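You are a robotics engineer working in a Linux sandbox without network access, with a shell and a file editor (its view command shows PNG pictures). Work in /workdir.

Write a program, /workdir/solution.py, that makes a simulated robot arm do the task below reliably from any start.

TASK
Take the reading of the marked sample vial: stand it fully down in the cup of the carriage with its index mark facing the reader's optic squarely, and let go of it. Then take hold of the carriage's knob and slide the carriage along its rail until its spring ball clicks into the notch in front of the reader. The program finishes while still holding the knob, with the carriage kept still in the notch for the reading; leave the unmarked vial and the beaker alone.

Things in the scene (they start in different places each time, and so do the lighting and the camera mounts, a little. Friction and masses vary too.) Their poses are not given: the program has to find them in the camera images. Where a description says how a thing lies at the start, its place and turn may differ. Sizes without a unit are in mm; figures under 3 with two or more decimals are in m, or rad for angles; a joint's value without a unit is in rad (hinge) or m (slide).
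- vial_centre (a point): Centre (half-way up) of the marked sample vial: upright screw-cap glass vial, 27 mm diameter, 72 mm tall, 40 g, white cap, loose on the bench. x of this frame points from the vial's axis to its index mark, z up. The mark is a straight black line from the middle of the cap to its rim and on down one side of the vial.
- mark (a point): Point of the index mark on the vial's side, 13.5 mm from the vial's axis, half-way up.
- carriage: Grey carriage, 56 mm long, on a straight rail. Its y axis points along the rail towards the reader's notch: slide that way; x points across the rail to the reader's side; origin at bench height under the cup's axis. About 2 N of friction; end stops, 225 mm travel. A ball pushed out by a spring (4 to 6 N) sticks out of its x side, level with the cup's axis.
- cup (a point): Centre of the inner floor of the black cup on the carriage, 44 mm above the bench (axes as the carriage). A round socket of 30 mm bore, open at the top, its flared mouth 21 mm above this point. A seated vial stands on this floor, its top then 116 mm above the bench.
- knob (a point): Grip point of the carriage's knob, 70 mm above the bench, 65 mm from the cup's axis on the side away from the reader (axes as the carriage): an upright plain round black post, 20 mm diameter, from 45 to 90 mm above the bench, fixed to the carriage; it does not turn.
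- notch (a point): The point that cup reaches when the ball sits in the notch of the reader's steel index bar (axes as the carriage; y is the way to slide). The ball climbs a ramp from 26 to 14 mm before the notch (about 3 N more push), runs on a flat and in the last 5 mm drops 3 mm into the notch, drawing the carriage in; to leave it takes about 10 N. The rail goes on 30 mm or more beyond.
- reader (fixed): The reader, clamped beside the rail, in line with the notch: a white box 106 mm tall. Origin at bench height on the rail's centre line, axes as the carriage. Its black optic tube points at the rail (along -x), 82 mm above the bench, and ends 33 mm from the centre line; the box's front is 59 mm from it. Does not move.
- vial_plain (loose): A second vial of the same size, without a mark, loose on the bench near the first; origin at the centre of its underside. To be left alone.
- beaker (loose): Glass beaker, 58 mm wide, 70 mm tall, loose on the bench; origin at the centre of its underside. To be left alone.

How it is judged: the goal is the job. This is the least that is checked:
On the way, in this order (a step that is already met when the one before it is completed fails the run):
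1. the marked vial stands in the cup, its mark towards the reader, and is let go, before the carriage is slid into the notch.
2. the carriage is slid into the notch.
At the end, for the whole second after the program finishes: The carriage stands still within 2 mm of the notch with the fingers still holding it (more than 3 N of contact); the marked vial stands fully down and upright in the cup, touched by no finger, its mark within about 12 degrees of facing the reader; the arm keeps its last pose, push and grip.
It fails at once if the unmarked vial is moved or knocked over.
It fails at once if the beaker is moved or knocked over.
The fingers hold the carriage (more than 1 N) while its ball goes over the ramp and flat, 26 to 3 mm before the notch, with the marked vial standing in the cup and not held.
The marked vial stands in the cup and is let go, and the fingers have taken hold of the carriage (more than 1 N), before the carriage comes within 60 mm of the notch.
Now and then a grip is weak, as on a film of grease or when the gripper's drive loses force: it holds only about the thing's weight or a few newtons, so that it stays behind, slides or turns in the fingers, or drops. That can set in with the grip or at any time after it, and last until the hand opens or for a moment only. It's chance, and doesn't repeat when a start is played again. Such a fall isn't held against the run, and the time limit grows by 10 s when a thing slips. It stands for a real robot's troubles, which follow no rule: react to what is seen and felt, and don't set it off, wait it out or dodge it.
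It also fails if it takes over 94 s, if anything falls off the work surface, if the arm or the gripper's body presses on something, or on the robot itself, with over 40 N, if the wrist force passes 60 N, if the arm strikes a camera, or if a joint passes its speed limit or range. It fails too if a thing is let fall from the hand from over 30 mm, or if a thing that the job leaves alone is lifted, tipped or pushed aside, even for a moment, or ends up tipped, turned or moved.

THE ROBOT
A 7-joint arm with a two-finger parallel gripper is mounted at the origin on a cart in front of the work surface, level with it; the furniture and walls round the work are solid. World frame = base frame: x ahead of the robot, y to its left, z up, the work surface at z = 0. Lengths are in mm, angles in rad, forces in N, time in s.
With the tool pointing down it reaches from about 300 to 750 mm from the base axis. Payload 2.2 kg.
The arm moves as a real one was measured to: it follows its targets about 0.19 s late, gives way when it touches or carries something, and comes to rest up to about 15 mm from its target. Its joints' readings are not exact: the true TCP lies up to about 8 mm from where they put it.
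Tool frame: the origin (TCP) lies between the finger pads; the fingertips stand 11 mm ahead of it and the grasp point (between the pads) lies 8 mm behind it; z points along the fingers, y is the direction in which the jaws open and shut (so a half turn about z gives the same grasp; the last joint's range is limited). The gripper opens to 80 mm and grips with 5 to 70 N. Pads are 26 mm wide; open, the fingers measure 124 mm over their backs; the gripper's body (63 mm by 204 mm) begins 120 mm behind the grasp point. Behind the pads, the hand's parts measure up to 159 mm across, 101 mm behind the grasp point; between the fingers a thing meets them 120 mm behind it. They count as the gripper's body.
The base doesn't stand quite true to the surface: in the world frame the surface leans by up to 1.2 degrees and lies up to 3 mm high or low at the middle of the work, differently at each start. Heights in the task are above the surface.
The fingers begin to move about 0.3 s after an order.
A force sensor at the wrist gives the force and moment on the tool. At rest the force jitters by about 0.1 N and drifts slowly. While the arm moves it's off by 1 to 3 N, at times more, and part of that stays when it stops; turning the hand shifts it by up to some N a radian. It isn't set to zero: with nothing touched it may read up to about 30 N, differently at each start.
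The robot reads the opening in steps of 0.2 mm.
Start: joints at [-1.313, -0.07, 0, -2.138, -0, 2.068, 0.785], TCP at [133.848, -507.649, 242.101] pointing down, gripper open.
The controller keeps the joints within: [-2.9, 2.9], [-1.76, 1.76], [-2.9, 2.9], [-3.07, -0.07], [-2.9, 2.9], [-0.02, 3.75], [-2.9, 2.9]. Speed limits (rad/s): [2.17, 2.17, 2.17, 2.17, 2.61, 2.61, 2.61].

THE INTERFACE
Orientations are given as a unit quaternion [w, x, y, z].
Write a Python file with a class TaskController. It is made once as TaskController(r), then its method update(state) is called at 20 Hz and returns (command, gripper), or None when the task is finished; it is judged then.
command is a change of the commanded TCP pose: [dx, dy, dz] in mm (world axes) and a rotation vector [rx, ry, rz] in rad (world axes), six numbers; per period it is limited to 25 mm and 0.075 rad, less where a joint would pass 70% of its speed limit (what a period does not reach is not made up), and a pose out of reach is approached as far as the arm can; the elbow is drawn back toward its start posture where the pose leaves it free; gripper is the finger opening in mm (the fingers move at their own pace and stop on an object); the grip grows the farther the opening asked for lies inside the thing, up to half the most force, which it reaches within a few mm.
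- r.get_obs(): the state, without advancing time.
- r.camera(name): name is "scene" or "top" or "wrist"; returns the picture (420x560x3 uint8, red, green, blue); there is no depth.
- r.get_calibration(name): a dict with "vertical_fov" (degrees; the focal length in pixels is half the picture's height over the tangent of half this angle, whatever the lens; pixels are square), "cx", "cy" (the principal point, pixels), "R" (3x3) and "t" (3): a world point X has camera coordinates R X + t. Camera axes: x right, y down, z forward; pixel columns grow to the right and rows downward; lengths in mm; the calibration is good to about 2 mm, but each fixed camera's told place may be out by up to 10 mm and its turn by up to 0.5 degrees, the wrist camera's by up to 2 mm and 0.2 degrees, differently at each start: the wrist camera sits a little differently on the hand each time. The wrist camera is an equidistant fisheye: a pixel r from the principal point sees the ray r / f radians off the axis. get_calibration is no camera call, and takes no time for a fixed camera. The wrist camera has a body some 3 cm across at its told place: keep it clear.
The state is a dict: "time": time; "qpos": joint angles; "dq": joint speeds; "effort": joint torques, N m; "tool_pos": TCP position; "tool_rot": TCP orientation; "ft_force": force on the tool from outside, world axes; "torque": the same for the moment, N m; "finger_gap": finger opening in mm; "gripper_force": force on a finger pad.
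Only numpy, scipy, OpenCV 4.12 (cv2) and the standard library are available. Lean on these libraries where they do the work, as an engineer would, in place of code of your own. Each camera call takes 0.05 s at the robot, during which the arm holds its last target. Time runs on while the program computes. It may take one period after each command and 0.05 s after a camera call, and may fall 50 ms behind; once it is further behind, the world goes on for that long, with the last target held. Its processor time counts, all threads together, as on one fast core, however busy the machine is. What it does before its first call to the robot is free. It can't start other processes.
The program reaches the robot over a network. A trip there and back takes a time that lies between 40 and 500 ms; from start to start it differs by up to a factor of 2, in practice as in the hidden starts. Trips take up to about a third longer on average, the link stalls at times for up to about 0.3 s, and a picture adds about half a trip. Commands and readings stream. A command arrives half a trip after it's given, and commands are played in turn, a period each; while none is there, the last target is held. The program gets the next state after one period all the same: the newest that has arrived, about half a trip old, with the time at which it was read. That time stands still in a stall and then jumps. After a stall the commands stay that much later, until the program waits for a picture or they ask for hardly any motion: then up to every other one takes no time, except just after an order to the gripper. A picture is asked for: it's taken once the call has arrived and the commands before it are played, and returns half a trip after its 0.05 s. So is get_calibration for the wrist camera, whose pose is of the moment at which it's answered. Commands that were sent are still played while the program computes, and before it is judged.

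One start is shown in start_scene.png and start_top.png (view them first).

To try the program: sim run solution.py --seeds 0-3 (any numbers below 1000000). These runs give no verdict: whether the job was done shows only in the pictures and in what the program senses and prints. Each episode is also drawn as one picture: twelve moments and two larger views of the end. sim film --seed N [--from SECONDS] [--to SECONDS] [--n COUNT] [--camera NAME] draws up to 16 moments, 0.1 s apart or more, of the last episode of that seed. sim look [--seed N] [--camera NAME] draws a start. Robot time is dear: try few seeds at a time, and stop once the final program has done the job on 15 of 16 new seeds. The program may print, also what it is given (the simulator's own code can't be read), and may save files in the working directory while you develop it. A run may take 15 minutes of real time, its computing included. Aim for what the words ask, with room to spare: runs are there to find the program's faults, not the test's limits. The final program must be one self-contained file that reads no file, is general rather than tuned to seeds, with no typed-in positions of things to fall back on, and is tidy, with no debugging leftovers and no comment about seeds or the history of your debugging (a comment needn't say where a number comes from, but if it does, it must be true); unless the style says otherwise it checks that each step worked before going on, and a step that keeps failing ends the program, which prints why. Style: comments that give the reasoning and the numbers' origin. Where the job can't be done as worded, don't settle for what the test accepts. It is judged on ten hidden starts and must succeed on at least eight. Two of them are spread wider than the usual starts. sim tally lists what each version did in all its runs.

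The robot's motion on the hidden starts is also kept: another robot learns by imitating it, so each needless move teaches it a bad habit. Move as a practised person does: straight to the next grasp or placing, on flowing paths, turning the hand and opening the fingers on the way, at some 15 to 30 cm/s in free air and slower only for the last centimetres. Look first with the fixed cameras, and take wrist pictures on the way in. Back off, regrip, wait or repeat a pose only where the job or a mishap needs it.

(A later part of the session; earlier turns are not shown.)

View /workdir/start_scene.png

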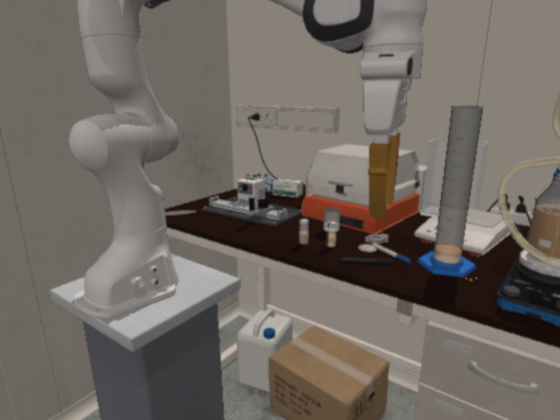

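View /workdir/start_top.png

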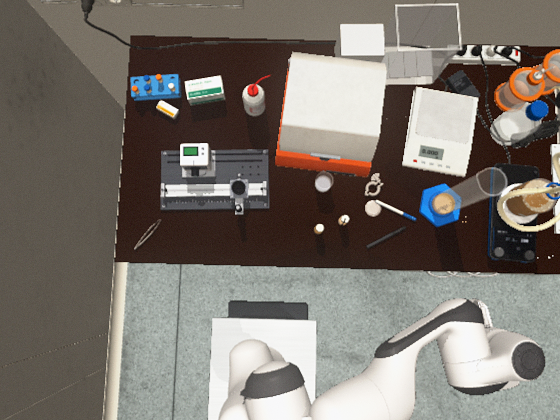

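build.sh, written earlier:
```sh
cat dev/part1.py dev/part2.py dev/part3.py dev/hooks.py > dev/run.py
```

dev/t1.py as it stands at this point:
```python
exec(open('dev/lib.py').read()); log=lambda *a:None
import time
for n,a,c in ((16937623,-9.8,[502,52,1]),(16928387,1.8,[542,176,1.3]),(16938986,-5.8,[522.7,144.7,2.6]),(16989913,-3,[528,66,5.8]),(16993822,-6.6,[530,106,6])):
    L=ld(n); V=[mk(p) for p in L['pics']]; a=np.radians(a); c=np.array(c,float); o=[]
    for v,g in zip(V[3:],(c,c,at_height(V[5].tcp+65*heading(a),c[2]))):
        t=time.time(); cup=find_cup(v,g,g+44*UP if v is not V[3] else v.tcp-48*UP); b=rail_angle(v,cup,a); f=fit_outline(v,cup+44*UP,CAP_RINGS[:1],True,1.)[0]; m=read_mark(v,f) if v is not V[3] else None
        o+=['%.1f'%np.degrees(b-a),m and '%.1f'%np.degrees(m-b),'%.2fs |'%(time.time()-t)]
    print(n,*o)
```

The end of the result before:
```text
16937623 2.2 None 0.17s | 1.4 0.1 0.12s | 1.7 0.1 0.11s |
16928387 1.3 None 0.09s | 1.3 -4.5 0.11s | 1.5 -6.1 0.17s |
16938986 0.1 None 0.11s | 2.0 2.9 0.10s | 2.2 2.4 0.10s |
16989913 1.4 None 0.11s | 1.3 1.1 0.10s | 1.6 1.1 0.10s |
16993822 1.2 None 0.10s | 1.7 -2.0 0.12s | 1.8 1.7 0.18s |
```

```bash
cd /workdir; cat > dev/caps.py <<'E'
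exec(open('dev/lib.py').read()); log=lambda *a:None
rows=[]
for n,a,c,h in ((16937623,-9.8,[502,52,1],[-5.06,.49,46]),(16928387,1.8,[542,176,1.3],[.8,-.56,47]),(16938986,-5.8,[522.7,144.7,2.6],[-4.17,.72,47]),(16993822,-6.6,[530,106,6],[-2.8,-.27,46])):
    L=ld(n); V=[mk(p) for p in L['pics']]; a=np.radians(a); c=np.array(c,float); o=[]
    for i in (2,3,4,5):
        v=V[i]
        if i<4: g=v.tcp+v.tool@h
        else: g=at_height(v.tcp+65*heading(a),c[2]) if i==5 else c; g=find_cup(v,g,g+44*UP)+44*UP
        f=fit_outline(v,g,CAP_RINGS[:1],True,1.)[0]; m=read_mark(v,f); im=ortho(v,f,m,72,(-20,20),(-20,20),.1).copy(); cv2.line(im,(200,0),(200,400),(0,0,255)); t=heading(m)@v.tool
        cv2.putText(im,'%.1f tool %.1f'%(np.degrees(m-a),np.degrees(np.arctan2(t[1],t[0]))),(5,380),0,.7,(0,255,0),2); o.append(im)
    rows.append(np.hstack(o))
cv2.imwrite('dev/m.png',np.vstack(rows))
E
python3 dev/caps.py; sh dev/build.sh;  time sim run dev/run.py --seeds 8-15 | grep -v drawn
```

View /workdir/dev/m.png

```text
seed 8: ran (17.34 s, 0.12 s of it while the program computed)
  peaks (forces smoothed over 0.04 s; joint_speed as a share of its limit): {'wrist_N': 7.13, 'joint_speed': 0.3}
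  printed:
    0.21 rig 6.2 [534.9   88.03   0.  ] 156.16
    0.21 yaw [-75.   81.2] 0.0
    3.09 vial [ 480.19 -159.59    2.76] [-1.66  0.99  2.76] 0.85 -1.28 -1.31
    4.59 grip 24.33 35.0 [ 0.09 -0.27 -1.38]
    4.76 held [ 0.43  0.96 -0.25] 0.83 -1.3 [-1.05 -0.66 45.1 ]
    7.22 track 0.0 0.0 1.1 [1.1] -1.0 0.0 1.1
    7.22 cupfit 0.98
    7.22 cup [535.05  87.45   1.83] [ 1.81 -1.57 -0.93] 1.3
    9.18 mouth [ 0.12 -0.45 25.76]
    9.78 floor True -0.65 [-1.53 -0.11  4.16] peak [-0.78 -0.87 -0.43] [0.5  0.68 7.35]
    11.79 cupfit 0.82
    11.79 carriage [-0.17  2.    3.06] 1.6 way 151.04 156.16 [ 1.27  0.21 43.22] 0.81 2.99
    13.34 grip 17.17 35.0 [-0.92  0.81 -3.39]
    15.84 load -0.43 -1.19 0.36 17.17 35.03
    16.01 cupfit 0.84
    16.01 carriage [0.63 2.3  0.06] 1.8 way 0.58 -4.92 [ 1.4   0.56 43.06] 0.6 -0.35
    In the notch (+0.6 mm), mark -0.3 degrees from the reader.
    LOG /workdir/dev/logs/17437633.pkl delay 3
seed 9: ran (18.31 s, 0.11 s of it while the program computed)
  peaks (forces smoothed over 0.04 s; joint_speed as a share of its limit): {'wrist_N': 8.74, 'joint_speed': 0.42}
  printed:
    0.23 rig 6.2 [615.11  61.5    0.  ] 187.33
    0.23 yaw [-45.    1.2] 0.15
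    3.12 vial [ 530.98 -238.68    1.16] [-14.18  -8.97   1.16] 0.79 -0.05 0.09
    4.78 grip 24.33 35.02 [ 0.59 -0.78 -0.64]
    4.96 held [-0.43 -0.96  0.23] 0.81 -0.07 [-0.67  0.98 45.07]
    7.54 track 0.0 0.0 0.9 [0.9] -1.0 0.0 0.91
    7.54 cupfit 0.89
    7.54 cup [607.13  50.64   1.95] [ 6.2  -1.88  0.79] 1.4
    9.29 mouth [ 0.5  -1.26 25.81]
    9.99 floor True -4.27 [-1.82  0.58  4.77] peak [-1.7   0.91  2.67] [-0.36  0.61  3.73]
    12.38 cupfit 0.96
    12.38 carriage [-0.67  1.55 -0.38] 1.2 way 184.7 187.33 [ 1.46  0.1  43.28] 0.93 -0.1
    13.97 grip 17.17 35.0 [-1.03  3.03 -1.82]
    16.77 load 0.49 -4.42 -0.23 17.17 35.02
    16.97 cupfit 0.95
    16.97 carriage [ 0.9   0.95 -1.25] 1.5 way 0.31 -4.57 [ 1.    0.18 42.7 ] 0.88 0.16
    In the notch (+0.3 mm), mark +0.2 degrees from the reader.
    LOG /workdir/dev/logs/17443100.pkl delay 3
seed 10: ran (17.35 s, 0.07 s of it while the program computed)
  peaks (forces smoothed over 0.04 s; joint_speed as a share of its limit): {'wrist_N': 7.0, 'joint_speed': 0.5}
  printed:
    0.18 rig -8.4 [534.99  64.08   0.  ] 126.46
    0.18 yaw [ 10.  -58.4] 0.0
    2.56 vial [ 419.46 -295.52   -4.17] [ -7.1  -11.53  -4.17] 0.92 1.04 0.87
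    4.16 grip 24.33 34.98 [ 0.01  0.29 -0.49]
    4.31 held [ 2.07  1.44 -0.64] 0.83 1.04 [ 1.59 -1.07 46.39]
    7.11 track 0.0 0.0 1.04 [1.04] -1.0 0.0 1.04
    7.11 cupfit 0.86
    7.11 cup [537.16  54.19   3.07] [9.27 1.64 7.24] 1.6
    8.81 mouth [ 0.42  0.01 26.53]
    9.61 floor True -6.79 [-1.94  1.14  4.55] peak [-1.42  1.11  2.98] [-0.87  2.2   1.21]
    12.02 cupfit 0.9
    12.02 carriage [-2.51  0.78  0.26] 1.6 way 127.83 126.46 [ 0.82  0.2  43.72] 0.96 4.2
    13.57 grip 17.33 35.0 [-0.86  0.65 -1.82]
    15.87 load -0.63 -3.79 0.8 17.33 35.0
    16.02 cupfit 0.95
    16.02 carriage [1.08 3.39 0.87] 1.9 way -0.31 -1.06 [ 0.84  0.63 43.79] 0.89 5.99
    In the notch (-0.3 mm), mark +6.0 degrees from the reader.
    LOG /workdir/dev/logs/17426458.pkl delay 3
seed 11: ran (17.77 s, 0.1 s of it while the program computed)
  peaks (forces smoothed over 0.04 s; joint_speed as a share of its limit): {'wrist_N': 9.33, 'joint_speed': 0.23}
  printed:
    0.31 rig -11.0 [480.43  99.21  -0.  ] 157.26
    0.31 yaw [-75.  64.] 0.0
    2.85 vial [ 445.55 -270.77    4.05] [10.52 -1.84  4.05] 0.81 -1.24 -1.31
    4.40 grip 24.33 35.0 [-0.57 -0.08 -2.08]
    4.64 held [-0.86  0.33 -2.95] 0.83 -1.24 [-0.08  0.75 46.86]
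    7.53 track 0.0 0.0 0.89 [0.89] 1.0 0.04 0.98
    7.53 cupfit 0.98
    7.53 cup [493.62  94.25  -1.18] [ 2.68 -3.13 -5.23] 1.1
    9.23 mouth [ 0.23  0.69 26.15]
    9.83 floor True 0.2 [-1.36  0.79  4.01] peak [-0.32  1.   -0.58] [0.62 0.86 8.2 ]
    11.93 cupfit 0.98
    11.93 carriage [-1.42  2.26 -1.78] 1.3 way 156.51 157.26 [ 0.7   0.32 44.01] 0.89 -0.85
    13.57 grip 17.33 35.0 [-0.88  1.61 -3.56]
    16.18 load -0.76 -2.86 1.44 17.33 34.98
    16.42 cupfit 0.97
    16.42 carriage [1.86 0.81 0.23] 1.6 way 0.18 -2.82 [ 0.59  0.7  43.94] 0.89 -0.42
    In the notch (+0.2 mm), mark -0.4 degrees from the reader.
    LOG /workdir/dev/logs/17434322.pkl delay 4
seed 12: ran (17.26 s, 0.06 s of it while the program computed)
  peaks (forces smoothed over 0.04 s; joint_speed as a share of its limit): {'wrist_N': 10.48, 'joint_speed': 0.24}
  printed:
    0.25 rig -7.8 [513.41 134.14  -0.  ] 117.58
    0.25 yaw [-75.   67.2] 0.0
    2.91 vial [ 452.09 -222.55    7.71] [ -2.97 -12.31   7.71] 0.94 -1.1 -1.31
    4.46 grip 24.33 35.0 [ 0.13  0.3  -1.51]
    4.66 held [ 0.2  -0.26 -0.12] 0.86 -1.1 [ 0.4  -0.13 44.87]
    7.46 track 0.0 0.0 0.94 [0.94] -1.0 0.0 0.96
    7.46 cupfit 0.98
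    7.46 cup [513.7  120.3    3.74] [ 3.25 -1.53 -3.96] 1.2
    9.16 mouth [ 0.28  0.31 25.68]
    9.76 floor True 0.67 [-2.08  0.05  8.98] peak [-0.46 -0.47  0.57] [0.4  0.76 8.67]
    11.81 cupfit 1.0
    11.81 carriage [-0.26  2.69 -0.4 ] 1.6 way 117.08 117.58 [-0.11 -0.04 43.51] 0.89 -0.61
    13.41 grip 17.33 35.0 [-0.94  0.92 -3.16]
    15.71 load -0.32 -3.77 0.38 17.17 34.98
    15.91 cupfit 1.0
    15.91 carriage [ 0.77  2.15 -0.39] 1.8 way 0.28 -1.35 [-0.06  0.17 43.15] 0.76 -0.64
    In the notch (+0.3 mm), mark -0.6 degrees from the reader.
    LOG /workdir/dev/logs/17471974.pkl delay 3
seed 13: ran (18.41 s, 0.16 s of it while the program computed)
  peaks (forces smoothed over 0.04 s; joint_speed as a share of its limit): {'wrist_N': 8.47, 'joint_speed': 0.35}
  printed:
    0.27 rig -6.2 [607.69 177.76  -0.  ] 161.36
    0.27 yaw [-120.   118.8] 0.0
    3.19 vial [ 462.02 -189.39    3.49] [-11.47  -9.35   3.49] 0.83 -2.18 -2.18
    4.84 grip 24.33 35.0 [ 0.43 -0.12 -1.49]
    5.06 held [ 0.44  1.86 -0.77] 0.79 -2.16 [-1.69  0.55 45.35]
    8.07 track 0.0 0.0 0.92 [0.92] -1.0 0.0 0.94
    8.07 cupfit 1.0
    8.07 cup [598.92 163.18   3.86] [ 2.7  -5.23  0.38] 1.6
    9.88 mouth [ 1.15 -2.29 26.77]
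    10.53 floor True -0.71 [-1.89  0.35  7.89] peak [-1.5   1.71  3.09] [ 0.65 -0.11  7.29]
    12.59 cupfit 0.79
    12.59 carriage [-0.62  2.45  1.12] 1.9 way 158.11 161.36 [ 0.96 -0.46 43.66] 0.89 -2.68
    14.19 grip 17.17 35.0 [-0.64  1.19 -2.85]
    16.84 load -0.31 -1.86 1.5 17.17 35.0
    17.06 cupfit 0.89
    17.06 carriage [0.46 1.35 0.38] 2.0 way 0.03 -3.97 [ 0.68 -0.25 43.59] 0.9 1.69
    In the notch (+0.0 mm), mark +1.7 degrees from the reader.
    LOG /workdir/dev/logs/17479265.pkl delay 3
seed 14: ran (19.22 s, 0.09 s of it while the program computed)
  peaks (forces smoothed over 0.04 s; joint_speed as a share of its limit): {'wrist_N': 6.02, 'joint_speed': 0.63}
  printed:
    0.21 rig 8.4 [620.84 151.08  -0.  ] 151.78
    0.21 yaw [  45.  -111.6] 0.0
    3.02 vial [ 500.29 -222.26   -2.8 ] [ -4.92 -20.05  -2.8 ] 0.81 2.23 2.09
    4.72 grip 24.33 34.97 [-0.35  0.1  -1.24]
    4.88 held [2.42 1.56 2.15] 0.86 2.23 [ 2.56  0.57 42.83]
    7.90 track 0.0 0.0 0.84 [0.84] 1.0 0.0 0.85
    7.90 cupfit 0.95
    7.90 cup [626.07 134.67   2.87] [10.15  3.64  5.67] 1.0
    9.70 mouth [ 1.01 -1.   25.51]
    10.40 floor True -4.35 [-1.28  1.09  4.02] peak [-0.85  1.1   1.95] [-0.2   1.57  3.65]
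    13.37 cupfit 1.0
    13.37 carriage [-2.2  -1.18  0.38] 0.9 way 150.03 151.78 [ 0.99  0.93 44.57] 0.6 1.81
    14.97 grip 17.17 35.0 [ 0.04  0.78 -0.29]
    17.72 load 0.6 -0.95 -0.23 17.17 34.99
    17.88 cupfit 1.0
    17.88 carriage [-0.22  0.82 -0.98] 1.2 way 0.24 -3.76 [-0.54  1.25 44.81] 0.71 1.3
    In the notch (+0.2 mm), mark +1.3 degrees from the reader.
    LOG /workdir/dev/logs/17484539.pkl delay 3
seed 15: ran (18.65 s, 0.12 s of it while the program computed)
  peaks (forces smoothed over 0.04 s; joint_speed as a share of its limit): {'wrist_N': 7.44, 'joint_speed': 0.48}
  printed:
    0.23 rig -10.6 [549.49 110.88   0.  ] 127.01
    0.23 yaw [-55.  134.4] 0.08
    3.15 vial [ 535.28 -219.92   -0.52] [ 1.53 -9.76 -0.52] 0.86 -2.51 -2.53
    4.70 grip 24.33 35.0 [-0.53 -0.69 -2.38]
    4.89 held [ 1.16  1.54 -2.87] 0.89 -2.5 [-1.13 -1.82 46.64]
    8.08 track 0.0 0.0 0.97 [0.97] 0.0 0.0 0.97
    8.08 cupfit 0.92
    8.08 cup [550.92  94.89   2.82] [-0.1  -6.22  3.34] 0.1
    9.58 mouth [ 0.35 -0.17 26.13]
    10.23 floor True -2.05 [-0.69 -0.38  2.95] peak [-0.72  0.31 -0.47] [ 0.94 -0.12  5.95]
    13.27 cupfit 0.87
    13.27 carriage [1.82 6.36 1.48] 1.2 way 127.89 127.01 [ 0.76 -1.54 43.22] 0.96 -1.91
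    14.87 grip 17.17 35.0 [-0.66  0.17 -1.33]
    17.07 load 0.91 -3.76 0.91 17.17 35.0
    17.26 cupfit 0.83
    17.26 carriage [1.46 3.65 2.16] 1.6 way -0.64 0.36 [ 0.59 -0.15 42.54] 0.93 -0.74
    In the notch (-0.6 mm), mark -0.7 degrees from the reader.
    LOG /workdir/dev/logs/17495115.pkl delay 3
8 run

real	2m34.028s
user	0m0.066s
sys	0m0.021s
```

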